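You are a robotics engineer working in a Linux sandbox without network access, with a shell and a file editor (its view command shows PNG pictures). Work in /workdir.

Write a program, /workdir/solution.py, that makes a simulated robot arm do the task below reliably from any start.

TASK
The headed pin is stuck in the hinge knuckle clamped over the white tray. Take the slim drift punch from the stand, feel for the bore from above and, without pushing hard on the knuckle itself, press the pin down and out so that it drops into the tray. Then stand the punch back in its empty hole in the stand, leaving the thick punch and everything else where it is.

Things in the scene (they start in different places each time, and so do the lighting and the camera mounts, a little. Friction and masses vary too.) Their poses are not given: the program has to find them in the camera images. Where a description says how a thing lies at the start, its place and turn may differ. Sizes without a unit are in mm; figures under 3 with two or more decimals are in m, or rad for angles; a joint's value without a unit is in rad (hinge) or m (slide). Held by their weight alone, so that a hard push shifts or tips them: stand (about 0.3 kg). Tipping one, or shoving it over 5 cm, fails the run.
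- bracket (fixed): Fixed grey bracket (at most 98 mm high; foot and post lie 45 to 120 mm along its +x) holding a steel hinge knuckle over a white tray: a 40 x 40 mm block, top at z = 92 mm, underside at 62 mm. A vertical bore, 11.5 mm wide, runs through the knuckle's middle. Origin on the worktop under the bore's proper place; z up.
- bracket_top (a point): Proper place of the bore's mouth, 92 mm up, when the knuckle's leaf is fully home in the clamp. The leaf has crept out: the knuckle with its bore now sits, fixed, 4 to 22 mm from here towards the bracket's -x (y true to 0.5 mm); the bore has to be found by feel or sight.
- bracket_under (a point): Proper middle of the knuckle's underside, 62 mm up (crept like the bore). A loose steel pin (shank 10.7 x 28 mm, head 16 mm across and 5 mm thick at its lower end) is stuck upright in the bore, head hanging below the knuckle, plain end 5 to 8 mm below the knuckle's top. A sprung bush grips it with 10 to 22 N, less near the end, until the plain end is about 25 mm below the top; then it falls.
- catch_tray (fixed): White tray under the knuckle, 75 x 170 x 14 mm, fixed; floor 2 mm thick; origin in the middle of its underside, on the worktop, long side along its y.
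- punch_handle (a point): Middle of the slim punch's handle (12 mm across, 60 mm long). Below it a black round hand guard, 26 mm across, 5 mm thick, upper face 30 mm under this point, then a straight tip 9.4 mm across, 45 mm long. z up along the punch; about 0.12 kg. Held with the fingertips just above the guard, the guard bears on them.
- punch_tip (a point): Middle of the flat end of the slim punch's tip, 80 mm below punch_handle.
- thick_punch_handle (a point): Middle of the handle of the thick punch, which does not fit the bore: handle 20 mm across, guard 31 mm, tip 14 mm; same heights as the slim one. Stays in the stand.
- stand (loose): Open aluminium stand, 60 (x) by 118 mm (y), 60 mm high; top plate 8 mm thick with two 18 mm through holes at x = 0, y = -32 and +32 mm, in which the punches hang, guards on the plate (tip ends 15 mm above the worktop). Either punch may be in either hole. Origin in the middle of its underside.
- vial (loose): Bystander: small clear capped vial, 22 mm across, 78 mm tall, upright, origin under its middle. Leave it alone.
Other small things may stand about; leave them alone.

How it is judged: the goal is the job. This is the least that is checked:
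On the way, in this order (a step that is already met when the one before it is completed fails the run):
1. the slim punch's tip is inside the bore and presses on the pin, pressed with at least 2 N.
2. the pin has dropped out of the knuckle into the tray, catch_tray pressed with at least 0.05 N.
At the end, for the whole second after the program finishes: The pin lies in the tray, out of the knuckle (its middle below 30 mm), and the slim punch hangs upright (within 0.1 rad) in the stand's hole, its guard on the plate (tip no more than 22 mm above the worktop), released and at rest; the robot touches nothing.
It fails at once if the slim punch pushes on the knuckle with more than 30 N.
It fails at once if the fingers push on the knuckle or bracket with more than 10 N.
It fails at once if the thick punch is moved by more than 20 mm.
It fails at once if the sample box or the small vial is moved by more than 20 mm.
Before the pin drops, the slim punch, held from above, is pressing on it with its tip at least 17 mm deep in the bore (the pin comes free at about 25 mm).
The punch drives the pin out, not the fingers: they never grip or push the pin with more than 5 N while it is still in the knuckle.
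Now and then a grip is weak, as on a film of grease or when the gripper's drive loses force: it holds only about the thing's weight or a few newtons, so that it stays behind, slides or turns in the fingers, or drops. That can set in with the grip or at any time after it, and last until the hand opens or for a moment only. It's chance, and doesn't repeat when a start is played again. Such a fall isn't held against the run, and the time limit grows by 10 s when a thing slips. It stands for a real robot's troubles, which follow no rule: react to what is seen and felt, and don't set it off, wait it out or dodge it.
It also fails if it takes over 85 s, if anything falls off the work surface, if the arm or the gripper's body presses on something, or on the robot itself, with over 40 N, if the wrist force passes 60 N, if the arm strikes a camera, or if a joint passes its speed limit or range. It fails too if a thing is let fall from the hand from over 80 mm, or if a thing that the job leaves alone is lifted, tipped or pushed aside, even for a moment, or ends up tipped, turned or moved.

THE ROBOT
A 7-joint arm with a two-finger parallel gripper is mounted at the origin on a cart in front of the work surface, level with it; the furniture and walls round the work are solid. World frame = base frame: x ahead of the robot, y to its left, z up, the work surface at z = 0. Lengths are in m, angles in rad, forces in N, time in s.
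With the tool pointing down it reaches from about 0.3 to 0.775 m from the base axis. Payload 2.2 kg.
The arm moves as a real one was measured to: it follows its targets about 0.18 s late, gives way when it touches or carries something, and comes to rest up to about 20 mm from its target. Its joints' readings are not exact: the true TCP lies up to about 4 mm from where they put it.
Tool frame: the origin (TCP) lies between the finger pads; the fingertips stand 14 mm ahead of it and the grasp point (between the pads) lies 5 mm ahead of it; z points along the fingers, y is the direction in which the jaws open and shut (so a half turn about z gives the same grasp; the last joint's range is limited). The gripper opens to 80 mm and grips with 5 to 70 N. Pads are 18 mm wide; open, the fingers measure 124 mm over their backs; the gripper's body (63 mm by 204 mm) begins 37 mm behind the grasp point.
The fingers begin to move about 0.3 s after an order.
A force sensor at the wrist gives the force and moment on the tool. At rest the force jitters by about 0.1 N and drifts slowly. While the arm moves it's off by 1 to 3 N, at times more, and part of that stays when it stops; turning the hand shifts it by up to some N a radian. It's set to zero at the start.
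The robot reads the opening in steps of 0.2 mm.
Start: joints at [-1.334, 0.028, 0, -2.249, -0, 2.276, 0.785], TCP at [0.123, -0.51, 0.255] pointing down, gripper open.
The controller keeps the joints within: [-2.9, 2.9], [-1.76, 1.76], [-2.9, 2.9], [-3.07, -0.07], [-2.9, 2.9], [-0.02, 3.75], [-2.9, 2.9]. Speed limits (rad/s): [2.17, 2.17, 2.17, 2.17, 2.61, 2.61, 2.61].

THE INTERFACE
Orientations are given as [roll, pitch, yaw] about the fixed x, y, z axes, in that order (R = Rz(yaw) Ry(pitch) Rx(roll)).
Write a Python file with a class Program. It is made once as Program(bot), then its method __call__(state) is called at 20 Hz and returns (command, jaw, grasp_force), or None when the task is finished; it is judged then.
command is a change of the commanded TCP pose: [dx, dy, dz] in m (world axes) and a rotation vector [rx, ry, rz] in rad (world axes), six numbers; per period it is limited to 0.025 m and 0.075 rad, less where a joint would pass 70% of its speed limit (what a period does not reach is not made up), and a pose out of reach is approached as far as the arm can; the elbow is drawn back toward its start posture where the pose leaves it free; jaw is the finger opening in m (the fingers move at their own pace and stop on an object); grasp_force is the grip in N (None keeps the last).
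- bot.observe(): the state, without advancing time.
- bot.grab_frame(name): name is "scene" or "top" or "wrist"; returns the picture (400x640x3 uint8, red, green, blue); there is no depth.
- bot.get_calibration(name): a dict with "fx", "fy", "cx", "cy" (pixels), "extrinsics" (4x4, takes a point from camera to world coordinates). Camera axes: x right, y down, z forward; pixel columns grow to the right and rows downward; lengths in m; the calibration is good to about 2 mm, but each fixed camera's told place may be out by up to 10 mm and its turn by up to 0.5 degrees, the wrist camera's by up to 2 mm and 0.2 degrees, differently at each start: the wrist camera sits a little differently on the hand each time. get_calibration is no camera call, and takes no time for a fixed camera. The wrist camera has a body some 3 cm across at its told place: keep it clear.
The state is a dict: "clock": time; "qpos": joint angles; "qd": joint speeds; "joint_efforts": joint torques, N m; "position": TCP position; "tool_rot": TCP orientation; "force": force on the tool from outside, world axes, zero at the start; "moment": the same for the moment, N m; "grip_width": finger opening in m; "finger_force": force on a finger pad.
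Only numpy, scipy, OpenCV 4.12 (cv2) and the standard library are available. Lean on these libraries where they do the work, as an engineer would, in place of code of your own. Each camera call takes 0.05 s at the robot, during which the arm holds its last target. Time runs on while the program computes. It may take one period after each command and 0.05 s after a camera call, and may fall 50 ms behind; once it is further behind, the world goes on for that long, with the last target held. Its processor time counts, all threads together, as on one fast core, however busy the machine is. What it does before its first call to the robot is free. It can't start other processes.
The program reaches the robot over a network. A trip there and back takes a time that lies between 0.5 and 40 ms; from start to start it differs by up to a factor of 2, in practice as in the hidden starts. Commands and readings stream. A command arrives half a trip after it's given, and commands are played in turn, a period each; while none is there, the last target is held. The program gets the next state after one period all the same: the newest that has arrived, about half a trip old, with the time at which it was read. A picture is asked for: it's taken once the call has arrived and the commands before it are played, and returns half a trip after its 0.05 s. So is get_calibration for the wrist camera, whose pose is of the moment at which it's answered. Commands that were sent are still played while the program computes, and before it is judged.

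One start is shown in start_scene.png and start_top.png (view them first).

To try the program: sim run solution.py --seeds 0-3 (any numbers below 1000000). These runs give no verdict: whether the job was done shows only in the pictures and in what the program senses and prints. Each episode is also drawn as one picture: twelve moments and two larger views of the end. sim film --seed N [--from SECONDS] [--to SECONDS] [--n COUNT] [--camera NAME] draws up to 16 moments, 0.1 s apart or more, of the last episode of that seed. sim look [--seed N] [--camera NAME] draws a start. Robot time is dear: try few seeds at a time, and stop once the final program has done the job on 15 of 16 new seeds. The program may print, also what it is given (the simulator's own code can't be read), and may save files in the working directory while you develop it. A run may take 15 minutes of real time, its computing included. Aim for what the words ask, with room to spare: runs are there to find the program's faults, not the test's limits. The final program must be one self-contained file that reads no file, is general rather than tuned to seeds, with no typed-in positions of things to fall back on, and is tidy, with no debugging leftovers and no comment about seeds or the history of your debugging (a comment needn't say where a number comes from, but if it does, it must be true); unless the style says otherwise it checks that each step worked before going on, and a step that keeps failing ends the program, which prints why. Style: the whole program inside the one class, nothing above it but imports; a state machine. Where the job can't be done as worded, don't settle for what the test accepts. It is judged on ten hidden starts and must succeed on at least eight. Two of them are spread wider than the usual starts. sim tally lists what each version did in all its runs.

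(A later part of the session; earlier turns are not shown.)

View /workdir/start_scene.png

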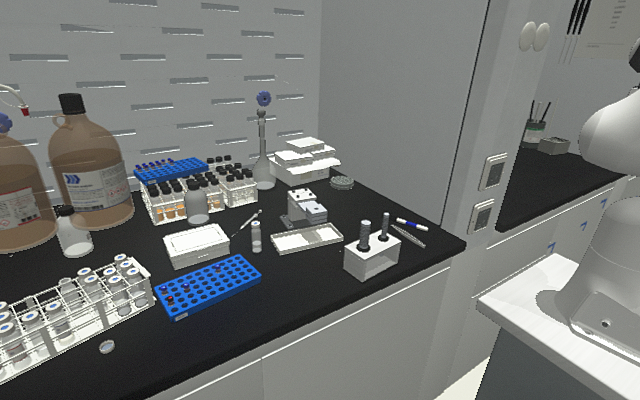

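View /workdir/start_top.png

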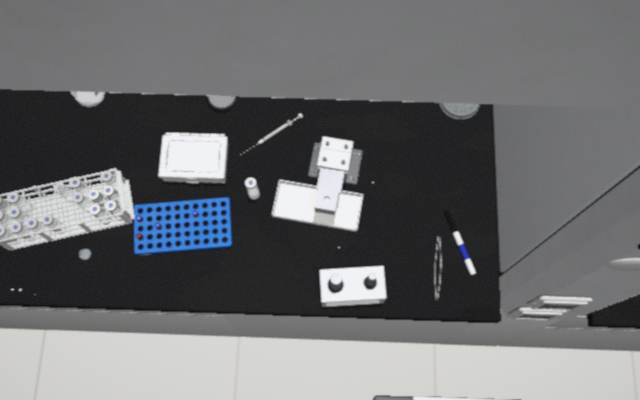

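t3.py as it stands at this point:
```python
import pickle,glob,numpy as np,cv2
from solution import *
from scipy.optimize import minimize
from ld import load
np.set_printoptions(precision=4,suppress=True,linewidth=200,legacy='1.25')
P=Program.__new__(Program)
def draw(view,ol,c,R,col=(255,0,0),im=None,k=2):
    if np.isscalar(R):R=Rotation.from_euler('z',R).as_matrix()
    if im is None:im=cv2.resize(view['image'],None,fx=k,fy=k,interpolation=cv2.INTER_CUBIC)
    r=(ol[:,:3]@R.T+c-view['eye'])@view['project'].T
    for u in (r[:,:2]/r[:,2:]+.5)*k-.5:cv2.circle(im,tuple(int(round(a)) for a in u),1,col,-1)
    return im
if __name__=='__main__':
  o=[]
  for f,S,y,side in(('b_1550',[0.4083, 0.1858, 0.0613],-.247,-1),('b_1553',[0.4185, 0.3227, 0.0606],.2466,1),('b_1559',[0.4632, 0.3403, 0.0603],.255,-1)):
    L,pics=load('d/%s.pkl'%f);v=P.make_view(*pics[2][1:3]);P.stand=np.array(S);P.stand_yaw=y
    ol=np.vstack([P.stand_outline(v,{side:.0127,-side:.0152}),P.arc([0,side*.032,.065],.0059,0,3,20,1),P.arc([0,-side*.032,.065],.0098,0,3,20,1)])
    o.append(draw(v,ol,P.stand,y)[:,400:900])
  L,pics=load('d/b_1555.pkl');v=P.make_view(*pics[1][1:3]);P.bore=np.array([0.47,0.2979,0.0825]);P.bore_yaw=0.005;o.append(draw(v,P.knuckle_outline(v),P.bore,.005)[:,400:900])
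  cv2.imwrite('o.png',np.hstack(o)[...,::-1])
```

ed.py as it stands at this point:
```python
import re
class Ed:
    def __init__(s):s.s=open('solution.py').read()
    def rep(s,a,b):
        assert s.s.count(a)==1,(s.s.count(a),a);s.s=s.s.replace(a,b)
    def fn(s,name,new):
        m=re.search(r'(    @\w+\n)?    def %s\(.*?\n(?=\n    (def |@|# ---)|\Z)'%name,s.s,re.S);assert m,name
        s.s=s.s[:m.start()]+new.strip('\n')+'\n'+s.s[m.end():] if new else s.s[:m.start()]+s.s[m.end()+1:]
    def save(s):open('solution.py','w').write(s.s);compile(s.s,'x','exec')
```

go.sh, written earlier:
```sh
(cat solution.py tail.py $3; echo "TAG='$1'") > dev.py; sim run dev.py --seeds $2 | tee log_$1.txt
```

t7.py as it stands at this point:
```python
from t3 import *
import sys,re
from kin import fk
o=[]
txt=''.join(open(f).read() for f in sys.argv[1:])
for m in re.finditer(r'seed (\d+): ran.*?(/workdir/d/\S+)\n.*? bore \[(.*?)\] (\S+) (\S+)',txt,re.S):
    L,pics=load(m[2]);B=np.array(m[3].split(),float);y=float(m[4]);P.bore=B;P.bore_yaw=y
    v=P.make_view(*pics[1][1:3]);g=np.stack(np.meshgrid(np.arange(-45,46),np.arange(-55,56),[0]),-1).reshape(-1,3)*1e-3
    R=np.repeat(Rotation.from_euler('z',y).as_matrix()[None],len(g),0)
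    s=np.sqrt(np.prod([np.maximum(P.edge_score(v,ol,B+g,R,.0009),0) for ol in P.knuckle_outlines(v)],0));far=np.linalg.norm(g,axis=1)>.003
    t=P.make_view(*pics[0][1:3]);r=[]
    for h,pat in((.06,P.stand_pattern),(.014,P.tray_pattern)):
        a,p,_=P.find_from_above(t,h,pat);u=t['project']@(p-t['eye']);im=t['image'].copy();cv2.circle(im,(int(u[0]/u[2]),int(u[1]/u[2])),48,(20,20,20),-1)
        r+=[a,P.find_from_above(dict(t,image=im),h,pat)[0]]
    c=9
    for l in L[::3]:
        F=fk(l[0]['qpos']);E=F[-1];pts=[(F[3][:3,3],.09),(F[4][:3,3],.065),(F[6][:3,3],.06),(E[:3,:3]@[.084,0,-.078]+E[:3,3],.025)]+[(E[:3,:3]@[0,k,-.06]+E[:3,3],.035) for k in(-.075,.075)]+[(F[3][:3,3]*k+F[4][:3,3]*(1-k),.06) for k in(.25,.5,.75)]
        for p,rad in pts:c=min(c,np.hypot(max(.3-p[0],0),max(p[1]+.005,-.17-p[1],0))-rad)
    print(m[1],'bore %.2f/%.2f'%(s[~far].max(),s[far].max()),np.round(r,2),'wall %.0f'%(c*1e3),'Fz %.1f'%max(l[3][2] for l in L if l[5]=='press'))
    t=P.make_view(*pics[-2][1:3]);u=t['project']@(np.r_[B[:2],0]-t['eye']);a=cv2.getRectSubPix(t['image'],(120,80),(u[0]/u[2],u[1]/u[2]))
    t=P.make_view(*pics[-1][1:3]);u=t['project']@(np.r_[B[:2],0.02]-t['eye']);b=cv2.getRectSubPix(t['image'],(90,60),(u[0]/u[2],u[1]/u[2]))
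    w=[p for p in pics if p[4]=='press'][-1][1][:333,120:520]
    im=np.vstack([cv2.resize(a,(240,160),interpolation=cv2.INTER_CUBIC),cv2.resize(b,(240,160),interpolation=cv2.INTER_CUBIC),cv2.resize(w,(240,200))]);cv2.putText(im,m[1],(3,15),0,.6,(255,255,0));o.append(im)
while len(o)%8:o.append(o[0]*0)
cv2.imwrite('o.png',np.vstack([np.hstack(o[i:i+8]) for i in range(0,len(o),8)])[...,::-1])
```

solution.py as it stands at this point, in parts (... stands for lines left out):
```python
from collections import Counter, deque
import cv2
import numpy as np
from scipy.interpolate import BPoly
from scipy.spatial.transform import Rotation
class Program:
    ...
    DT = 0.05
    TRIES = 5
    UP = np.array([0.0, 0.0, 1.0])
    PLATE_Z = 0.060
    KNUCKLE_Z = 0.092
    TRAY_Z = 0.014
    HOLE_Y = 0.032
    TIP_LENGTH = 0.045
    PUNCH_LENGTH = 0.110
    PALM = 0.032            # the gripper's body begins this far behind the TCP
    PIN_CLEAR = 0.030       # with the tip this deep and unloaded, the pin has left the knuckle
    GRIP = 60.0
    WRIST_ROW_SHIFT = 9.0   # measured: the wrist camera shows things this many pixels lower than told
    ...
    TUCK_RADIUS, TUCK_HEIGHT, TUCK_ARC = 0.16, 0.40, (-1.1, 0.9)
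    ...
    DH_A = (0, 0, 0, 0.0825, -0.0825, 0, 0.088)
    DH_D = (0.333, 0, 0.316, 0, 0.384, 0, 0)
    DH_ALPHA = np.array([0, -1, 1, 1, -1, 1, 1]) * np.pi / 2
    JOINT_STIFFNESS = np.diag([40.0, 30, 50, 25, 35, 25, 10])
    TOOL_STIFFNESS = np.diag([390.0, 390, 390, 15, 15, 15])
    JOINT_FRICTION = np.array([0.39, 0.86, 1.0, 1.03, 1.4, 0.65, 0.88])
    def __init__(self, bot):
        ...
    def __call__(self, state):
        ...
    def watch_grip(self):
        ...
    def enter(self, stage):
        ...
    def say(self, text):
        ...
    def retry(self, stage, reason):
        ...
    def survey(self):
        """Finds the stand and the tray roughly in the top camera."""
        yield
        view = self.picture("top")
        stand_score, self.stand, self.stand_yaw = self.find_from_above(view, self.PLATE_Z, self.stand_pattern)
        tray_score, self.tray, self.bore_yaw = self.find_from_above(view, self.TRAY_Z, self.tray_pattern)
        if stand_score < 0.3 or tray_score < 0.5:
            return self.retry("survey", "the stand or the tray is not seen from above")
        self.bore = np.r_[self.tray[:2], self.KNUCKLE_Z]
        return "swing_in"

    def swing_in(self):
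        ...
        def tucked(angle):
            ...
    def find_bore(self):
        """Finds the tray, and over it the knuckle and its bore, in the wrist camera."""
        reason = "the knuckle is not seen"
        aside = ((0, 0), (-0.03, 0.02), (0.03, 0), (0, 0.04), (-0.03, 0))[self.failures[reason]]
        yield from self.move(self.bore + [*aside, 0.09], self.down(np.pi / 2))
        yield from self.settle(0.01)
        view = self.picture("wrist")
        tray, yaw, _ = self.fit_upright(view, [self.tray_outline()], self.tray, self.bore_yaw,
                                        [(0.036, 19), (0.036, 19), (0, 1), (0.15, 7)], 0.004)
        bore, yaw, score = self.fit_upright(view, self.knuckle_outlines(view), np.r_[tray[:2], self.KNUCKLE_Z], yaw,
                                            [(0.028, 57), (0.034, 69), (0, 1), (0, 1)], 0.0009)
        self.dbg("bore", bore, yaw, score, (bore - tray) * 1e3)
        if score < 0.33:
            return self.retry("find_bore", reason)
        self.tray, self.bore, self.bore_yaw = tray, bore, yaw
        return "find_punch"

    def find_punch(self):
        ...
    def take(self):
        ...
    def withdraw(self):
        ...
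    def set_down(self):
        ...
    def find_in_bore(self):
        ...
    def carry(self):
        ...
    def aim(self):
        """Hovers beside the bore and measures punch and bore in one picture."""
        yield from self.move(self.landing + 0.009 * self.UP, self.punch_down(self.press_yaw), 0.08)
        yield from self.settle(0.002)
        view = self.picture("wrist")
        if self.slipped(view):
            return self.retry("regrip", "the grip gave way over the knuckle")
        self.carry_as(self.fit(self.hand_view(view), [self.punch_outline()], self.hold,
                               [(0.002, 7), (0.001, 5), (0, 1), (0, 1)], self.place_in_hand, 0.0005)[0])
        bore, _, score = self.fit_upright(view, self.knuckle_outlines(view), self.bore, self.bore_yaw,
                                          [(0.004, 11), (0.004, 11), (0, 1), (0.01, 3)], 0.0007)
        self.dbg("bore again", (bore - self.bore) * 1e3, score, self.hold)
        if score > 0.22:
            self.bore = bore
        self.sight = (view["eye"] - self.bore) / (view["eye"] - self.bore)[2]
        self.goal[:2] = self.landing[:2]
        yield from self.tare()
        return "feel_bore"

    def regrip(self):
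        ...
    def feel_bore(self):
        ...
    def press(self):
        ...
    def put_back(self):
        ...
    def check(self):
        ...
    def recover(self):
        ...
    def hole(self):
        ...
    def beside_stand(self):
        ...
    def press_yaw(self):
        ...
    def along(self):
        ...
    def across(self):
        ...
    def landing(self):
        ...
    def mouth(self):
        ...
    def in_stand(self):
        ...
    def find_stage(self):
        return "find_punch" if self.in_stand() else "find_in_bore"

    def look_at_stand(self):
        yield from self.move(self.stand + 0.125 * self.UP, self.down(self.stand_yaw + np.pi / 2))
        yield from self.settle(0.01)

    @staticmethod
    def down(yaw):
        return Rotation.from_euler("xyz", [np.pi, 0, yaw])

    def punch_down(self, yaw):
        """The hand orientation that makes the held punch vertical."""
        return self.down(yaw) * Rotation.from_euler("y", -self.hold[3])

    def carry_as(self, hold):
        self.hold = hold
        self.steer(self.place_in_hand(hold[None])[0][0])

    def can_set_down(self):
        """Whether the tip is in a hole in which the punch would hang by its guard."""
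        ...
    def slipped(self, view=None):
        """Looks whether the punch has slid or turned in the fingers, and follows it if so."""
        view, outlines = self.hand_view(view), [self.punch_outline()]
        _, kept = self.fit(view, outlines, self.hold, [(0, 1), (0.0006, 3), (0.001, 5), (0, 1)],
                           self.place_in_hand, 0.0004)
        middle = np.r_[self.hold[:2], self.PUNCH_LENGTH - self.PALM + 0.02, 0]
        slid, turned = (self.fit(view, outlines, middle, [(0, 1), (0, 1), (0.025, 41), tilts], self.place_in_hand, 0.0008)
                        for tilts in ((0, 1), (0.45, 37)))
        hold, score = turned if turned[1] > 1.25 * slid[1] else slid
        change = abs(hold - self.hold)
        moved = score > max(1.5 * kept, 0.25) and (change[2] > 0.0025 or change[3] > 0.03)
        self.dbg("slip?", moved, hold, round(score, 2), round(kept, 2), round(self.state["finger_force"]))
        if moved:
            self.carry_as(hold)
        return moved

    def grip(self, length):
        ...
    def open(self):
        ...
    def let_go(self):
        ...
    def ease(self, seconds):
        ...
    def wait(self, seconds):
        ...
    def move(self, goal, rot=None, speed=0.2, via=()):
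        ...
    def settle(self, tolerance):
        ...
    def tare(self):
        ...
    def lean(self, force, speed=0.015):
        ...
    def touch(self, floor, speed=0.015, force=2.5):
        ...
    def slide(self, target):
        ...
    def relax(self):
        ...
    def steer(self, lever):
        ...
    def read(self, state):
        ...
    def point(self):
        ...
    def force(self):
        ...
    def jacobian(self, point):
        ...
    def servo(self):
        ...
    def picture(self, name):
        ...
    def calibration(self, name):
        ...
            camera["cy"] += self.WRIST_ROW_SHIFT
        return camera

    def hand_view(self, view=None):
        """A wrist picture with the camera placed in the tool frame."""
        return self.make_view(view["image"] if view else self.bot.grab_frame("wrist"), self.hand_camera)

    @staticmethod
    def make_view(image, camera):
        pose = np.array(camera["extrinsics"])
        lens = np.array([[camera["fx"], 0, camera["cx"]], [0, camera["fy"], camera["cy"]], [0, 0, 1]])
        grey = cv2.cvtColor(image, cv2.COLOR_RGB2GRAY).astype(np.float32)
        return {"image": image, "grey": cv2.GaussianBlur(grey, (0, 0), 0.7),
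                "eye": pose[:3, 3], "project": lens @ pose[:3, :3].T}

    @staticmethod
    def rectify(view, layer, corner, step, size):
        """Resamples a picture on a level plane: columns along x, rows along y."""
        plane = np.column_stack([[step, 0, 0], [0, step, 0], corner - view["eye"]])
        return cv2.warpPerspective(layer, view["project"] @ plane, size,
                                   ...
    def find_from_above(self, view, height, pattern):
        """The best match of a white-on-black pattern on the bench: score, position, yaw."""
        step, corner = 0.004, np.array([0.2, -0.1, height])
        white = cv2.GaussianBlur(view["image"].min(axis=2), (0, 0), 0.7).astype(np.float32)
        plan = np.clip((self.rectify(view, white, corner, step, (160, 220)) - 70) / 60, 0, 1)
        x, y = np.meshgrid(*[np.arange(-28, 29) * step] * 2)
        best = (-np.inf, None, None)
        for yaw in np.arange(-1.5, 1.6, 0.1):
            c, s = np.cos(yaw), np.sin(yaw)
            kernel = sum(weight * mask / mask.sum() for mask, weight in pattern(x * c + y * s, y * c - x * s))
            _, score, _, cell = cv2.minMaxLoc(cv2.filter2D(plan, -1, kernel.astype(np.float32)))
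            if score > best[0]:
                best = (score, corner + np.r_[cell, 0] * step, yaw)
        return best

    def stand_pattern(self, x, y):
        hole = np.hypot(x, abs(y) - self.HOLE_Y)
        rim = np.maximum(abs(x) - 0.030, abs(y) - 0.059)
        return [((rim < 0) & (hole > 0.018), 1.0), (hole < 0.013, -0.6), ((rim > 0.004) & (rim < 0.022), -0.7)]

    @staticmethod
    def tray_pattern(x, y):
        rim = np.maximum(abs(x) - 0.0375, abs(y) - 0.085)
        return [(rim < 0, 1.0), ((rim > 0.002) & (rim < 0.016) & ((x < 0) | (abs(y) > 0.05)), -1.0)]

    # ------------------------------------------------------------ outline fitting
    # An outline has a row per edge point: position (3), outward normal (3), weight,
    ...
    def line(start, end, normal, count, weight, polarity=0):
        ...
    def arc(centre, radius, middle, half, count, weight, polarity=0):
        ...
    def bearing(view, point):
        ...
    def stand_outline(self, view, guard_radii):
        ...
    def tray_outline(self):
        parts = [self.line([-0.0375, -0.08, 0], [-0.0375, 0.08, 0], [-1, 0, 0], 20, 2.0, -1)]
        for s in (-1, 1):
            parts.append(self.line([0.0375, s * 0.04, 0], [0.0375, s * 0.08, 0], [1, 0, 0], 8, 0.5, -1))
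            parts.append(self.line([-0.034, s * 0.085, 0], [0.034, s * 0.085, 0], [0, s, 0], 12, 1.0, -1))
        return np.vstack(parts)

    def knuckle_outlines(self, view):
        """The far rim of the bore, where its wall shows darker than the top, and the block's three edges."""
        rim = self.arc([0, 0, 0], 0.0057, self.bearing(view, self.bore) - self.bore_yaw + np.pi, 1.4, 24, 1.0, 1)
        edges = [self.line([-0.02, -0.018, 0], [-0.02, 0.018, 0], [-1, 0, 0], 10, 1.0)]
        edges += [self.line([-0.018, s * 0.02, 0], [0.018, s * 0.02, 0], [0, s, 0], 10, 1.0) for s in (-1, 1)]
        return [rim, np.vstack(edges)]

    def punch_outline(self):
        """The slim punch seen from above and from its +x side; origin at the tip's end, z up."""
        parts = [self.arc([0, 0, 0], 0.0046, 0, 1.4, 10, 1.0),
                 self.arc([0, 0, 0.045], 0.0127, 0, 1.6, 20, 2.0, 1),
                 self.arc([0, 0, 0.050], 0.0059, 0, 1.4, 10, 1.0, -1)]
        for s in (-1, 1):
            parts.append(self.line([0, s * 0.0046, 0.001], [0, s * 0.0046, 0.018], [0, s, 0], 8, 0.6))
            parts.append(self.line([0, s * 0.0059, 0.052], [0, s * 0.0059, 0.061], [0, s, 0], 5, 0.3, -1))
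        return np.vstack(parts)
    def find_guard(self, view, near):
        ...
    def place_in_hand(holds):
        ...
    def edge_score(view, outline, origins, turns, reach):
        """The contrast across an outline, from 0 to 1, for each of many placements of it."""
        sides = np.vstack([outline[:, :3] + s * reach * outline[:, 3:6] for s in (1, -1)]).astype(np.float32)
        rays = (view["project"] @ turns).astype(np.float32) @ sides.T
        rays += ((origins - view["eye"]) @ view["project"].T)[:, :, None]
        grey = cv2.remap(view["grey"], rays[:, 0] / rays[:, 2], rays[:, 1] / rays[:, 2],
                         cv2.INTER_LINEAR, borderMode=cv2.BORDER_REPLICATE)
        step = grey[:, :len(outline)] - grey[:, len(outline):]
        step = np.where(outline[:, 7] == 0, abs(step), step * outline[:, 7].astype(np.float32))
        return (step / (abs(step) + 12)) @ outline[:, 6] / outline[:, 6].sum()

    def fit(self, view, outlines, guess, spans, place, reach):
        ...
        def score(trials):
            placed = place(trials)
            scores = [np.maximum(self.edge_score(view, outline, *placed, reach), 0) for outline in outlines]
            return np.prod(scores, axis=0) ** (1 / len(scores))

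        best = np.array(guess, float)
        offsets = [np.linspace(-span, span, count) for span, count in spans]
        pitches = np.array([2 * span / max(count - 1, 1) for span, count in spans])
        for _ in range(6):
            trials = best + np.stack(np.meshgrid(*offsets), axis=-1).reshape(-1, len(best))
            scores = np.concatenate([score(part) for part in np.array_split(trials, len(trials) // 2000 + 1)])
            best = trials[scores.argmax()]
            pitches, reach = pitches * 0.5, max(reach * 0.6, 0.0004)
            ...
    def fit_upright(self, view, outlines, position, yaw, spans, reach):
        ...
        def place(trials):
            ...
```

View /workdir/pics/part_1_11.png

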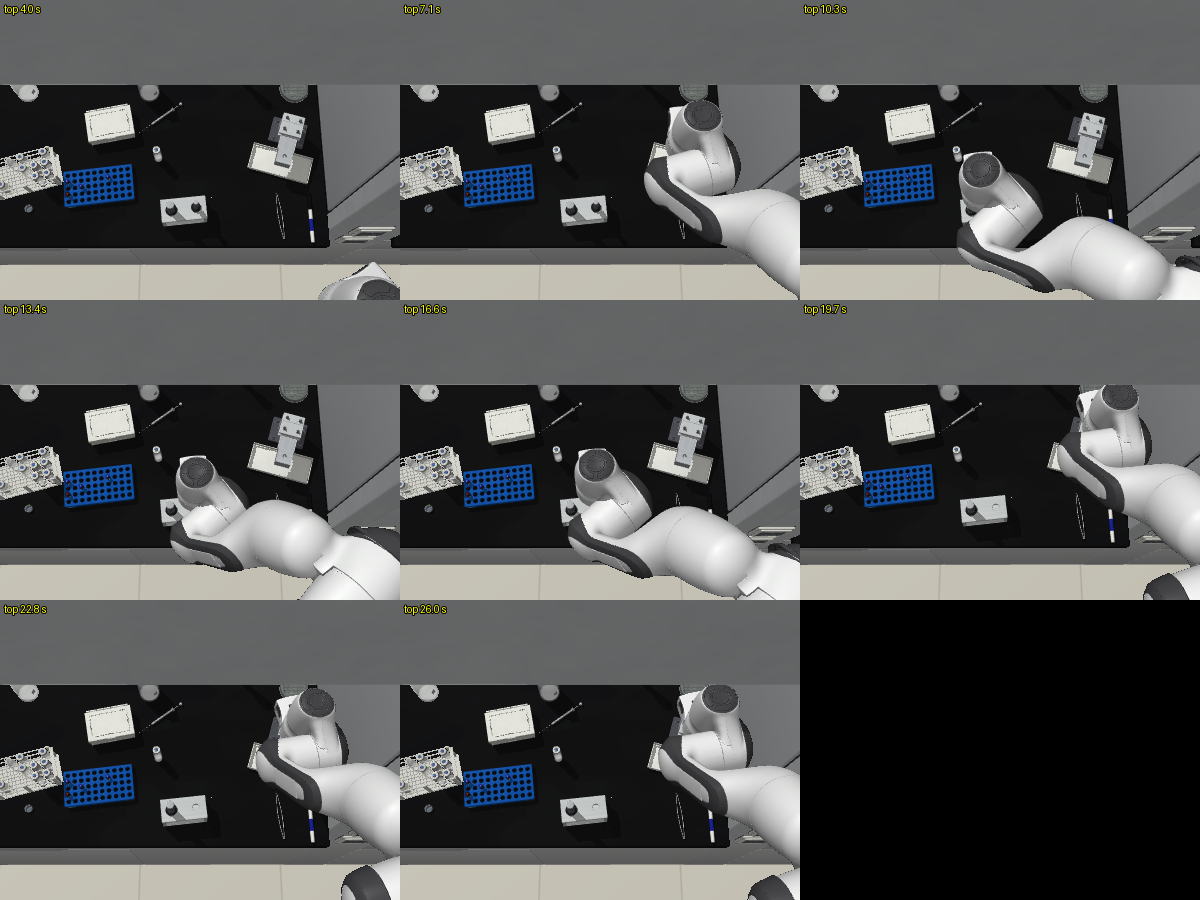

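```bash
cd /workdir; cat > t8.py <<'E'
from t3 import *
import sys,re
txt=''.join(open(f).read() for f in sys.argv[1:]);o=[]
def tray2(x,y):
    rim=np.maximum(abs(x)-0.0375,abs(y)-0.085);ring=(rim>.002)&(rim<.016)
    return [((rim<0)&(abs(y)>.06),1.0),(ring&(x<0)&(abs(y)<.08),-.5),(ring&(abs(y)>.085),-1.0)]
for m in re.finditer(r'seed (\d+): ran.*?(/workdir/d/\S+)\n.*? bore \[(.*?)\] (\S+) (\S+)',txt,re.S):
    L,pics=load(m[2]);B=np.array(m[3].split(),float);y=float(m[4]);P.bore=B;P.bore_yaw=y
    v=P.make_view(*pics[1][1:3]);g=np.stack(np.meshgrid(np.arange(-45,46),np.arange(-55,56),[0]),-1).reshape(-1,3)*1e-3
    R=np.repeat(Rotation.from_euler('z',y).as_matrix()[None],len(g),0);far=np.linalg.norm(g,axis=1)>.003;out=[]
    rim,ed=P.knuckle_outlines(v)
    for ols in([rim,ed],[rim,ed[:10],ed[10:20],ed[20:]],[rim[:12],rim[12:],ed[:10],ed[10:20],ed[20:]]):
        S=[np.maximum(P.edge_score(v,ol,B+g,R,.0009),0) for ol in ols];s=np.prod(S,0)**(1/len(S));k=(s*far).argmax()
        out.append('%.2f/%.2f %s'%(s[~far].max(),s[k],(g[k,:2]*1e3).round()))
        if len(ols)==2 and s[k]>.72*s.max():o.append(draw(v,np.vstack(ols),B+g[k],y)[200:700,400:900])
    t=P.make_view(*pics[0][1:3]);r=[]
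    a,p,_=P.find_from_above(t,.014,tray2);u=t['project']@(p-t['eye']);im=t['image'].copy();cv2.circle(im,(int(u[0]/u[2]),int(u[1]/u[2])),48,(20,20,20),-1)
    b=P.find_from_above(dict(t,image=im),.014,tray2);im=t['image'].copy();im[:int(u[1]/u[2])-2]=125;c=P.find_from_above(dict(t,image=im),.014,tray2)
    print(m[1],out,'%.2f %.2f half hidden %.2f'%(a,b[0],c[0]),b[1],(c[1]-p)*1e3)
    if m[1] in('15','13'):o.append(cv2.resize(t['image'][80:330,200:450],(500,500)))
while len(o)%4:o.append(o[0]*0)
cv2.imwrite('o.png',np.vstack([np.hstack(o[i:i+4]) for i in range(0,len(o),4)])[...,::-1])
E
python3 t8.py log_c.txt log_d.txt
```

View /workdir/o.png

```text
2 ['0.79/0.50 [45. 19.]', '0.78/0.38 [-17. -14.]', '0.79/0.40 [45. 20.]'] 0.91 0.47 half hidden 0.56 [0.56  0.668 0.014] [-4.  0.  0.]
3 ['0.49/0.42 [ 15. -14.]', '0.56/0.28 [  0. -14.]', '0.51/0.30 [ 15. -14.]'] 0.93 0.49 half hidden 0.53 [0.472 0.764 0.014] [-4.  0.  0.]
4 ['0.77/0.52 [-23.  -9.]', '0.77/0.42 [-19.   5.]', '0.77/0.38 [-23.  -9.]'] 0.95 0.49 half hidden 0.57 [0.404 0.356 0.014] [-4.  0.  0.]
5 ['0.82/0.53 [ -8. -14.]', '0.83/0.44 [ -8. -15.]', '0.83/0.43 [ -8. -14.]'] 0.92 0.47 half hidden 0.52 [0.548 0.268 0.014] [0. 0. 0.]
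6 ['0.77/0.44 [35. 28.]', '0.80/0.42 [-19.   2.]', '0.78/0.40 [35. 28.]'] 0.91 0.48 half hidden 0.50 [0.42  0.392 0.014] [0. 0. 0.]
7 ['0.61/0.58 [-11. -13.]', '0.67/0.53 [-10. -12.]', '0.63/0.51 [-10. -13.]'] 0.92 0.52 half hidden 0.54 [0.444 0.432 0.014] [-4.  0.  0.]
8 ['0.75/0.55 [ -8. -16.]', '0.76/0.58 [ -8. -17.]', '0.75/0.55 [ -8. -17.]'] 0.92 0.48 half hidden 0.56 [0.556 0.556 0.014] [-4.  0.  0.]
9 ['0.78/0.43 [35. 35.]', '0.81/0.51 [-3. -1.]', '0.79/0.39 [35. 35.]'] 0.92 0.48 half hidden 0.53 [0.416 0.296 0.014] [0. 0. 0.]
10 ['0.65/0.56 [-18. -11.]', '0.67/0.42 [-18. -11.]', '0.66/0.45 [-18. -11.]'] 0.94 0.48 half hidden 0.54 [0.572 0.668 0.014] [0. 0. 0.]
11 ['0.80/0.49 [ 25. -48.]', '0.79/0.41 [ 3. -1.]', '0.80/0.36 [ 24. -48.]'] 0.94 0.47 half hidden 0.54 [0.584 0.616 0.014] [-4.  0.  0.]
12 ['0.80/0.45 [30.  2.]', '0.80/0.38 [27.  3.]', '0.80/0.38 [30.  2.]'] 0.94 0.49 half hidden 0.52 [0.588 0.636 0.014] [-4.  0.  0.]
13 ['0.47/0.36 [41. -4.]', '0.50/0.28 [40. -4.]', '0.47/0.29 [41. 28.]'] 0.88 0.49 half hidden 0.54 [0.424 0.272 0.014] [-4.  0.  0.]
14 ['0.67/0.48 [ -3. -16.]', '0.70/0.42 [-6. -1.]', '0.68/0.39 [ -2. -17.]'] 0.94 0.47 half hidden 0.54 [0.464 0.744 0.014] [0. 0. 0.]
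15 ['0.87/0.41 [ 4. 20.]', '0.86/0.40 [-3.  1.]', '0.87/0.32 [ 6. 20.]'] 0.83 0.48 half hidden 0.45 [0.676 0.116 0.014] [-4. -4.  0.]
16 ['0.65/0.53 [14. -2.]', '0.67/0.44 [40. 27.]', '0.66/0.48 [14. -2.]'] 0.94 0.49 half hidden 0.54 [0.464 0.764 0.014] [ 0. -4.  0.]
17 ['0.64/0.39 [-10. -18.]', '0.56/0.27 [45. 29.]', '0.58/0.28 [45. 29.]'] 0.96 0.47 half hidden 0.55 [0.608 0.612 0.014] [0. 0. 0.]
```

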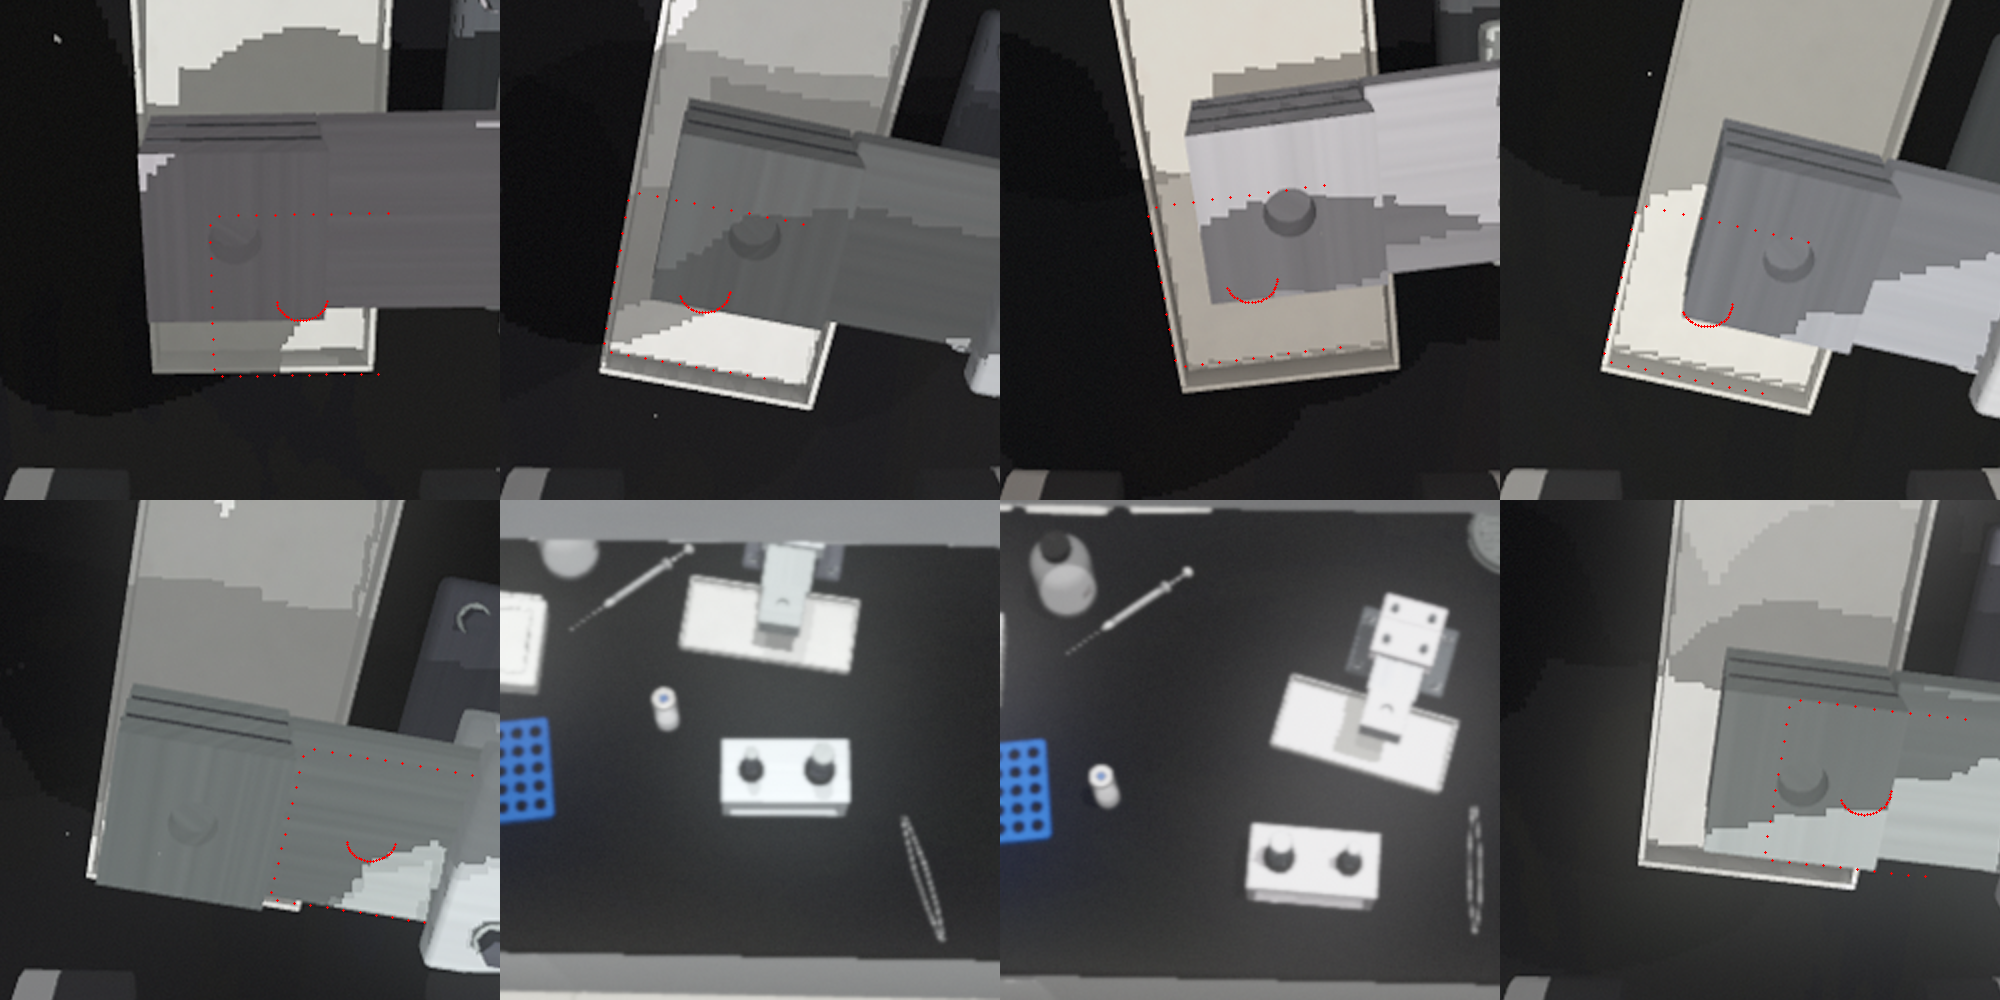

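```bash
cd /workdir; cat > t9.py <<'E'
from t3 import *
import sys,re
txt=''.join(open(f).read() for f in sys.argv[1:]);D=[]
for m in re.finditer(r'seed (\d+): ran.*?(/workdir/d/\S+)\n.*? bore \[(.*?)\] (\S+) (\S+)',txt,re.S):
    L,pics=load(m[2]);D.append((P.make_view(*pics[1][1:3]),np.array(m[3].split(),float),float(m[4])))
g=np.stack(np.meshgrid(np.arange(-40,41),np.arange(-50,51),[0]),-1).reshape(-1,3)*1e-3;far=np.linalg.norm(g,axis=1)>.004
for gain in(1,2,3):
 for n in(3,4,6):
  for reach in(.0006,.0009):
   for mode in(0,1):
    r=[]
    for v,B,y in D:
        P.bore=B;P.bore_yaw=y;R=np.repeat(Rotation.from_euler('z',y).as_matrix()[None],len(g),0);rim,ed=P.knuckle_outlines(v);w=dict(v,grey=v['grey']*gain)
        ols=np.array_split(rim,n)+(np.array_split(ed,3) if mode else [ed])
        S=[np.maximum(P.edge_score(w,ol,B+g+[.0004,.0004,0],R,reach),0) for ol in ols];s=np.prod(S,0)**(1/len(S));r.append((s[~far].max(),s[far].max()))
    r=np.array(r);print(gain,n,reach,mode,'min true %.2f max false %.2f min ratio %.2f'%(r[:,0].min(),r[:,1].max(),(r[:,0]/r[:,1]).min()))
E
python3 t9.py log_c.txt log_d.txt
```

```text
1 3 0.0006 0 min true 0.32 max false 0.56 min ratio 0.78
1 3 0.0006 1 min true 0.35 max false 0.47 min ratio 1.21
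1 3 0.0009 0 min true 0.37 max false 0.62 min ratio 0.76
1 3 0.0009 1 min true 0.41 max false 0.55 min ratio 1.18
1 4 0.0006 0 min true 0.31 max false 0.57 min ratio 0.70
1 4 0.0006 1 min true 0.34 max false 0.49 min ratio 1.13
1 4 0.0009 0 min true 0.36 max false 0.63 min ratio 0.69
1 4 0.0009 1 min true 0.39 max false 0.54 min ratio 1.09
1 6 0.0006 0 min true 0.30 max false 0.57 min ratio 0.61
1 6 0.0006 1 min true 0.32 max false 0.49 min ratio 0.91
1 6 0.0009 0 min true 0.35 max false 0.66 min ratio 0.60
1 6 0.0009 1 min true 0.37 max false 0.56 min ratio 0.89
2 3 0.0006 0 min true 0.47 max false 0.67 min ratio 0.88
2 3 0.0006 1 min true 0.50 max false 0.58 min ratio 1.25
2 3 0.0009 0 min true 0.53 max false 0.72 min ratio 0.86
2 3 0.0009 1 min true 0.57 max false 0.66 min ratio 1.23
2 4 0.0006 0 min true 0.46 max false 0.67 min ratio 0.82
2 4 0.0006 1 min true 0.49 max false 0.59 min ratio 1.18
2 4 0.0009 0 min true 0.52 max false 0.73 min ratio 0.80
2 4 0.0009 1 min true 0.55 max false 0.65 min ratio 1.15
2 6 0.0006 0 min true 0.44 max false 0.68 min ratio 0.74
2 6 0.0006 1 min true 0.47 max false 0.60 min ratio 1.00
2 6 0.0009 0 min true 0.50 max false 0.75 min ratio 0.73
2 6 0.0009 1 min true 0.53 max false 0.67 min ratio 0.98
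3 3 0.0006 0 min true 0.56 max false 0.72 min ratio 0.94
3 3 0.0006 1 min true 0.59 max false 0.64 min ratio 1.25
3 3 0.0009 0 min true 0.62 max false 0.77 min ratio 0.91
3 3 0.0009 1 min true 0.66 max false 0.71 min ratio 1.22
3 4 0.0006 0 min true 0.55 max false 0.72 min ratio 0.88
3 4 0.0006 1 min true 0.58 max false 0.65 min ratio 1.20
3 4 0.0009 0 min true 0.61 max false 0.77 min ratio 0.86
3 4 0.0009 1 min true 0.64 max false 0.70 min ratio 1.17
3 6 0.0006 0 min true 0.54 max false 0.74 min ratio 0.81
3 6 0.0006 1 min true 0.56 max false 0.66 min ratio 1.05
3 6 0.0009 0 min true 0.60 max false 0.79 min ratio 0.79
3 6 0.0009 1 min true 0.62 max false 0.72 min ratio 1.02
```

```bash
cd /workdir; python3 - <<'E'
s=open('t9.py').read()
s=s[:s.index('for gain in')]+'''
for gain in(2,):
 for n in(1,2,3):
  for reach in(.0006,.0008):
   for mode in(0,1,2):
    r=[]
    for v,B,y in D:
        P.bore=B;P.bore_yaw=y;R=np.repeat(Rotation.from_euler('z',y).as_matrix()[None],len(g),0);rim,ed=P.knuckle_outlines(v);w=dict(v,grey=v['grey']*gain)
        ols=np.array_split(rim,n)+np.array_split(ed,3)
        if mode:
            pin=P.arc([0,0,-.0065],.00535,P.bearing(v,B)-y+np.pi,.9,12,1,-1);pin[:,3:6]*=2;ols.append(pin)
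        if mode==2:ols[n+2][:,7]=-1
        S=[np.maximum(P.edge_score(w,ol,B+g+[.0004,.0004,0],R,reach),0) for ol in ols];s=np.prod(S,0)**(1/len(S));r.append((s[~far].max(),s[far].max()))
    r=np.array(r);print(gain,n,reach,mode,'min true %.2f max false %.2f min ratio %.2f'%(r[:,0].min(),r[:,1].max(),(r[:,0]/r[:,1]).min()))
'''
open('t9.py','w').write(s)
E
python3 t9.py log_c.txt log_d.txt
```

```text
2 1 0.0006 0 min true 0.56 max false 0.61 min ratio 1.31
2 1 0.0006 1 min true 0.55 max false 0.44 min ratio 1.87
2 1 0.0006 2 min true 0.55 max false 0.44 min ratio 1.87
2 1 0.0008 0 min true 0.61 max false 0.66 min ratio 1.27
2 1 0.0008 1 min true 0.59 max false 0.49 min ratio 1.65
2 1 0.0008 2 min true 0.59 max false 0.49 min ratio 1.68
2 2 0.0006 0 min true 0.52 max false 0.59 min ratio 1.27
2 2 0.0006 1 min true 0.51 max false 0.41 min ratio 1.74
2 2 0.0006 2 min true 0.51 max false 0.40 min ratio 1.79
2 2 0.0008 0 min true 0.57 max false 0.65 min ratio 1.24
2 2 0.0008 1 min true 0.56 max false 0.49 min ratio 1.59
2 2 0.0008 2 min true 0.56 max false 0.47 min ratio 1.69
2 3 0.0006 0 min true 0.50 max false 0.58 min ratio 1.25
2 3 0.0006 1 min true 0.49 max false 0.41 min ratio 1.54
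2 3 0.0006 2 min true 0.49 max false 0.36 min ratio 1.55
2 3 0.0008 0 min true 0.55 max false 0.64 min ratio 1.24
2 3 0.0008 1 min true 0.54 max false 0.47 min ratio 1.57
2 3 0.0008 2 min true 0.54 max false 0.44 min ratio 1.63
```

```bash
cd /workdir; python3 - <<'E'
from ed import Ed
e=Ed()
e.fn('knuckle_outlines','''
    def knuckle_outlines(self, view):
        """The dark crescent of bore wall between the far rim and the pin's end, and the block's three edges."""
        away = self.bearing(view, self.bore) - self.bore_yaw + np.pi
        rim = self.arc([0, 0, 0], 0.0057, away, 1.4, 24, 1.0, 1)
        pin = self.arc([0, 0, -0.0065], 0.00535, away, 0.9, 12, 1.0, -1)
        pin[:, 3:6] *= 2    # longer normals, as the pin's depth varies
        front = self.line([-0.02, -0.018, 0], [-0.02, 0.018, 0], [-1, 0, 0], 10, 1.0)
        sides = [self.line([-0.018, s * 0.02, 0], [0.018, s * 0.02, 0], [0, s, 0], 10, 1.0) for s in (-1, 1)]
        return [rim, pin, front, *sides]
''')
e.fn('tray_pattern','''
    @staticmethod
    def tray_pattern(x, y):
        rim = np.maximum(abs(x) - 0.0375, abs(y) - 0.085)
        around = (rim > 0.002) & (rim < 0.016)
        return [((rim < 0) & (abs(y) > 0.06), 1.0), (around & (x < 0) & (abs(y) < 0.08), -0.5),
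                (around & (abs(y) > 0.085), -1.0)]
''')
e.rep("(abs(step) + 12)","(abs(step) + 8)")
e.rep("(160, 220)) - 70) / 60","(160, 220)) - 85) / 50")
e.rep("[(0.028, 57), (0.034, 69), (0, 1), (0, 1)], 0.0009)","[(0.03, 67), (0.036, 81), (0, 1), (0, 1)], 0.0007)")
e.rep("max(reach * 0.6, 0.0004)","max(reach * 0.6, 0.0005)")
e.rep("self.place_in_hand, 0.0004)","self.place_in_hand, 0.0005)")
e.rep("if score < 0.33:","if score < 0.35:")
e.rep("tray_score < 0.5","tray_score < 0.4")
e.save()
E
cat > t10.py <<'E'
from t3 import *
import sys,re
txt=''.join(open(f).read() for f in sys.argv[1:])
for m in re.finditer(r'seed (\d+): ran.*?(/workdir/d/\S+)\n.*? bore \[(.*?)\] (\S+) (\S+)',txt,re.S):
    L,pics=load(m[2]);B=np.array(m[3].split(),float)
    t=P.make_view(*pics[0][1:3]);r=[]
    for h,pat in((.06,P.stand_pattern),(.014,P.tray_pattern)):
        a,p,y=P.find_from_above(t,h,pat);u=t['project']@(p-t['eye']);im=t['image'].copy();cv2.circle(im,(int(u[0]/u[2]),int(u[1]/u[2])),48,(20,20,20),-1)
        r+=[a,P.find_from_above(dict(t,image=im),h,pat)[0]]
    v=P.make_view(*pics[1][1:3]);P.bore=np.r_[p[:2],.092];P.bore_yaw=y
    T,y,_=P.fit_upright(v,[P.tray_outline()],p,y,[(0.036, 19), (0.036, 19), (0, 1), (0.15, 7)], 0.004)
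    b,y,s=P.fit_upright(v,P.knuckle_outlines(v),np.r_[T[:2],.092],y,[(0.03, 67), (0.036, 81), (0, 1), (0, 1)], 0.0007)
    P.bore=b;P.bore_yaw=y;v=P.make_view(*[p for p in pics if p[4]=='aim' and p[0]=='world'][0][1:3])
    b2,_,s2=P.fit_upright(v,P.knuckle_outlines(v),b,y,[(0.004, 11), (0.004, 11), (0, 1), (0.01, 3)], 0.0007)
    print(m[1],np.round(r,2),((b-B)*1e3).round(1),round(s,2),((b2-b)*1e3).round(1),round(s2,2))
E
python3 t10.py log_c.txt log_d.txt
cat > inj.py <<'E'

_Log=Program
class Program(_Log):
    """Test harness: slackens the fingers at a chosen moment, until the program opens the hand."""
    loose=False;fired=False;case=None
    def __call__(s,st):
        r=super().__call__(st)
        if r is None:return r
        if s.case is None and s.stand is not None:
            k=0
            while 1:
                try:os.mkdir('/workdir/d/lock_%s_%d'%(TAG,k));break
                except FileExistsError:k+=1
            s.case=CASES[k];print('CASE',s.case)
        if not s.fired and s.hold is not None:
            z=s.point[2]-s.bore[2]
            s.loose=s.fired={'hover':s.stage=='aim' and z<.012,'slide':s.stage=='feel_bore' and z<.0005 and s.force[2]>2.8,'press':s.stage=='press' and z<-.012,
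              'out':s.stage=='withdraw' and s.pin_out and z>-.012,'back':s.stage=='put_back' and s.in_stand() and s.point[2]<.071}[s.case]
            if s.fired:print('INJECT',st['clock'])
        if r[1]>.03:s.loose=False
        return (r[0],.0124,r[2]) if s.loose else r
CASES=['hover','slide','press','out','back']
E
sh go.sh e 18-22 inj.py | grep -v "slip? False\| stand {\|drawn"
```

```text
2 [0.81 0.27 0.92 0.47] [ 0.  -0.1  0. ] 0.82 [-1.2  0.   0. ] 0.84
3 [0.68 0.24 0.94 0.48] [0.  0.1 0. ] 0.49 [-1.8 -0.9  0. ] 0.4
4 [0.75 0.25 0.96 0.49] [-0. -0.  0.] 0.79 [-1.6 -0.2  0. ] 0.74
5 [0.72 0.25 0.93 0.48] [ 0. -0.  0.] 0.85 [-1.7 -0.3  0. ] 0.82
6 [0.75 0.25 0.94 0.49] [0.  0.2 0. ] 0.81 [-1.6  0.   0. ] 0.79
7 [0.75 0.29 0.93 0.51] [-0.1  0.1  0. ] 0.68 [-1.9 -0.7  0. ] 0.66
8 [0.7  0.25 0.94 0.49] [0.1 0.1 0. ] 0.78 [-1.9 -0.4  0. ] 0.78
9 [0.72 0.24 0.93 0.49] [0.1 0.  0. ] 0.82 [-1.9 -0.4  0. ] 0.76
10 [0.69 0.24 0.95 0.48] [-0.1 -0.1  0. ] 0.71 [-1.1 -0.6  0. ] 0.68
11 [0.78 0.24 0.95 0.47] [ 0.1 -0.1  0. ] 0.8 [-1.   0.1  0. ] 0.68
12 [0.69 0.24 0.95 0.49] [ 0.7 -0.1  0. ] 0.81 [-1.4 -0.7  0. ] 0.78
13 [0.64 0.22 0.92 0.48] [ 0.1 -0.2  0. ] 0.51 [-1.3 -0.3  0. ] 0.47
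14 [0.72 0.26 0.96 0.48] [ 0. -0.  0.] 0.71 [-1.1 -0.   0. ] 0.68
15 [0.64 0.3  0.94 0.5 ] [-0.3  0.   0. ] 0.89 [-0.7 -1.2  0. ] 0.77
16 [0.73 0.24 0.95 0.48] [-0.4  0.1  0. ] 0.7 [-0.6 -0.   0. ] 0.72
17 [0.72 0.24 0.97 0.48] [0.2 0.4 0. ] 0.61 [-1.3 -0.5  0. ] 0.72
seed 18: ran (39.45 s, 0.38 s of it while the program computed)
  peaks (forces smoothed over 0.04 s; joint_speed as a share of its limit): {'wrist_N': 7.45, 'joint_speed': 0.6}
  printed:
    /workdir/d/e_2367.pkl
    CASE out
      8.4 bore [0.6427 0.2727 0.092 ] -0.29062499999999875 0.5544571424232042 [  3.5795 -11.0531  78.    ]
      10.1 guard [-0.125  -0.2813  0.    ] 0.8650775088204274
      15.1 hold [0.0006 0.0004 0.0758 0.    ] 0.5293106091806892 0.010215 59.99962091445923
      19.7 bore again [0.    0.075 0.   ] 0.6001788335695301 [0.0009 0.0008 0.0758 0.    ]
      21.1 top [ 4.616  -7.3354  0.3235]
      23.1 in 0 [ 0.0862 -2.3305 -8.7079] [-0.9559 -1.5852 -3.5049]
      25.3 press 31.15394195311881 [1.9224 2.3743 0.343 ]
    25.3 s: the pin is out
    INJECT 26.675
      29.6 stand again [0.6563 0.6563 0.    ] 0.9105371107556383
      33.7 slip? True [ 0.0009  0.0008  0.0745 -0.4281] 0.32 0.04 0
      33.7 seat [  2.081  -31.1183 -43.3144]
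      36.1 guard [-0.25  -3.125  0.   ] 0.12999329298973963
    36.1 s: the punch is not seen back in the stand; trying again
      36.5 guard [-0.5625 -3.2187  0.    ] 0.13973823378586933
    36.5 s: the punch is not seen back in the stand; trying again
      37.0 guard [ 0.  -3.5  0. ] 0.13191726451946625
    37.0 s: the punch is not seen back in the stand; trying again
      37.5 guard [-0.0938 -3.1875  0.    ] 0.14001388098889336
    37.5 s: the punch is not seen back in the stand; trying again
      37.9 guard [-0.0313 -3.5938  0.    ] 0.14198809427519637
    37.9 s: giving up: the punch is not seen back in the stand
seed 19: ran (47.39 s, 0.47 s of it while the program computed)
  peaks (forces smoothed over 0.04 s; joint_speed as a share of its limit): {'wrist_N': 7.04, 'joint_speed': 0.6}
  printed:
    /workdir/d/e_2365.pkl
    CASE press
      8.2 bore [0.5579 0.1801 0.092 ] -0.29687499999999895 0.7707584325341015 [-4.7727  3.9656 78.    ]
      10.3 guard [-0.0312 -0.2187  0.    ] 0.8883839233054052
      16.0 hold [-0.0019 -0.0006  0.0789  0.    ] 0.49532280181723276 0.010215 59.863539040088654
      21.7 bore again [-0.725 -1.225  0.   ] 0.6963641812361901 [-0.0013 -0.0003  0.0789  0.    ]
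      23.3 top [ 2.2269 -7.5337 -2.878 ]
      24.4 in 0 [  0.1548  -1.7447 -11.1126] [-0.7939 -0.196  -3.9969]
    INJECT 25.25
      26.6 slip? True [-0.0013 -0.0003  0.0831  0.3078] 0.53 0.15 1
      26.6 press 31.700694838556227 [0.1798 0.0962 0.375 ]
    26.6 s: the pin is out
    26.7 s: the grip is too weak to lift the punch; trying again
      30.3 guard [ 0.4375 -0.0938  0.    ] 0.8774151851733524
      34.4 hold [ 0.     -0.001   0.0788  0.    ] 0.5767901949247283 0.010215 59.995897114276886
      39.3 stand again [-0.3125  0.1563  0.    ] 0.8731132245806307
      43.3 seat [  0.1399  -0.1941 -44.8064]
      45.9 guard [2.0625 0.9062 0.    ] 0.8917255666520859
    45.9 s: the punch is back in the stand
seed 20: ran (41.84 s, 0.28 s of it while the program computed)
  peaks (forces smoothed over 0.04 s; joint_speed as a share of its limit): {'wrist_N': 7.24, 'joint_speed': 0.6}
  printed:
    /workdir/d/e_2370.pkl
    CASE slide
      8.1 bore [0.601  0.2691 0.092 ] -0.018749999999998674 0.7603559108081275 [-3.0398  9.675  78.    ]
      9.9 guard [0.2187 0.0313 0.    ] 0.8580660836564168
      14.3 hold [0.0006 0.0003 0.0772 0.    ] 0.5178236628151982 0.010215 60.00139117240906
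      19.0 bore again [-1.9   -0.275  0.   ] 0.6917649092254727 [0.0008 0.0002 0.0772 0.    ]
    INJECT 20.1667
      20.4 top [ 3.1397 -7.4123 -0.9174]
    20.5 s: the grip gave way over the knuckle; trying again
      22.3 hold [0.0004 0.0003 0.0772 0.    ] 0.6202404134682027 0.010215 59.996198415756226
      23.3 bore again [-0.45  -0.125  0.   ] 0.7005513967051259 [0.0002 0.0001 0.0772 0.    ]
      24.8 top [ 0.6516 -8.51   -0.3383]
      27.1 in 0 [ -0.9224  -1.3496 -11.4299] [-1.1772 -0.6736 -3.6069]
      29.3 press 29.026892253126782 [1.2169 1.9389 0.5612]
    29.3 s: the pin is out
      33.9 stand again [0.5625 0.75   0.    ] 0.8904932919306822
      37.8 seat [  0.2848   0.0589 -45.0726]
      40.3 guard [0.1875 0.4375 0.    ] 0.8554775565862655
    40.3 s: the punch is back in the stand
seed 21: stopped at 85.00 s: out of time (85.0 s, 0.31 s of it while the program computed)
  peaks (forces smoothed over 0.04 s; joint_speed as a share of its limit): {'wrist_N': 5.47, 'joint_speed': 0.6}
  printed:
    /workdir/d/e_2369.pkl
    CASE hover
      8.1 bore [0.5844 0.3155 0.092 ] -0.28437499999999893 0.8913843238332089 [-1.5057 -6.3563 78.    ]
      9.8 guard [-0.0938 -0.0938  0.    ] 0.8684468285904988
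      15.0 hold [-0.0014  0.0003  0.0781  0.    ] 0.48984837317758984 0.010215 59.82331529259682
    INJECT 19.025
      19.4 slip? True [-0.0014  0.0003  0.083   0.    ] 0.73 0.42 0
    19.4 s: the grip gave way over the knuckle; trying again
      22.0 slip? True [-0.0014  0.0003  0.101   0.    ] 0.69 0.23 0
    22.0 s: the grip gave way over the knuckle; trying again
      24.0 slip? True [-0.0014  0.0003  0.0828  0.1555] 0.6 0.32 1
      25.2 slip? True [-0.0014  0.0003  0.0788  0.    ] 0.47 0.26 0
      26.6 hold [-0.0009 -0.0001  0.0788  0.    ] 0.6292556236144798 0.010442 59.91616576910019
      29.1 bore again [-2.025 -0.7    0.   ] 0.8228448975726272 [-0.0008 -0.0003  0.0788  0.    ]
      30.5 top [ 4.6882 -6.8159 -3.0013]
    46.9 s: the tip did not drop into the bore; trying again
      48.3 bore again [-0.175  0.175  0.   ] 0.8194241334915083 [-0.0008 -0.      0.0788  0.    ]
      49.7 top [ 0.8776 -8.9401  0.0135]
    67.3 s: the tip did not drop into the bore; trying again
      68.1 bore again [ 0.225 -0.175  0.   ] 0.8114631902612456 [-0.0008 -0.      0.0788  0.    ]
      69.6 top [ 2.1882 -8.7765 -0.042 ]
seed 22: ran (34.84 s, 0.22 s of it while the program computed)
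  peaks (forces smoothed over 0.04 s; joint_speed as a share of its limit): {'wrist_N': 6.88, 'joint_speed': 0.6}
  printed:
    /workdir/d/e_2400.pkl
    CASE back
      7.6 bore [0.5096 0.2428 0.092 ] 0.06406250000000142 0.7865688042076129 [-3.6364 18.3094 78.    ]
      9.2 guard [-0.0938 -0.0625  0.    ] 0.8882816202110714
      13.4 hold [0.0007 0.0008 0.0784 0.    ] 0.522293998470233 0.010215 59.794294238090515
      17.8 bore again [-1.975  0.     0.   ] 0.7327111851149516 [0.001  0.0011 0.0784 0.    ]
      19.3 top [ 3.4708 -7.3589 -2.849 ]
      20.2 in 0 [  0.775   -2.0147 -10.4889] [-0.3364 -1.0716 -3.2757]
      22.6 press 33.917304551270455 [-0.2539  0.9214 -0.2584]
    22.6 s: the pin is out
    INJECT 26.5833
      26.9 stand again [-0.25    1.4062  0.    ] 0.7939723268064963
      31.0 seat [  0.738    0.558  -43.9477]
      33.3 guard [ 1.1875 -1.9062  0.    ] 0.8876193695598177
    33.3 s: the punch is back in the stand
5 run
```

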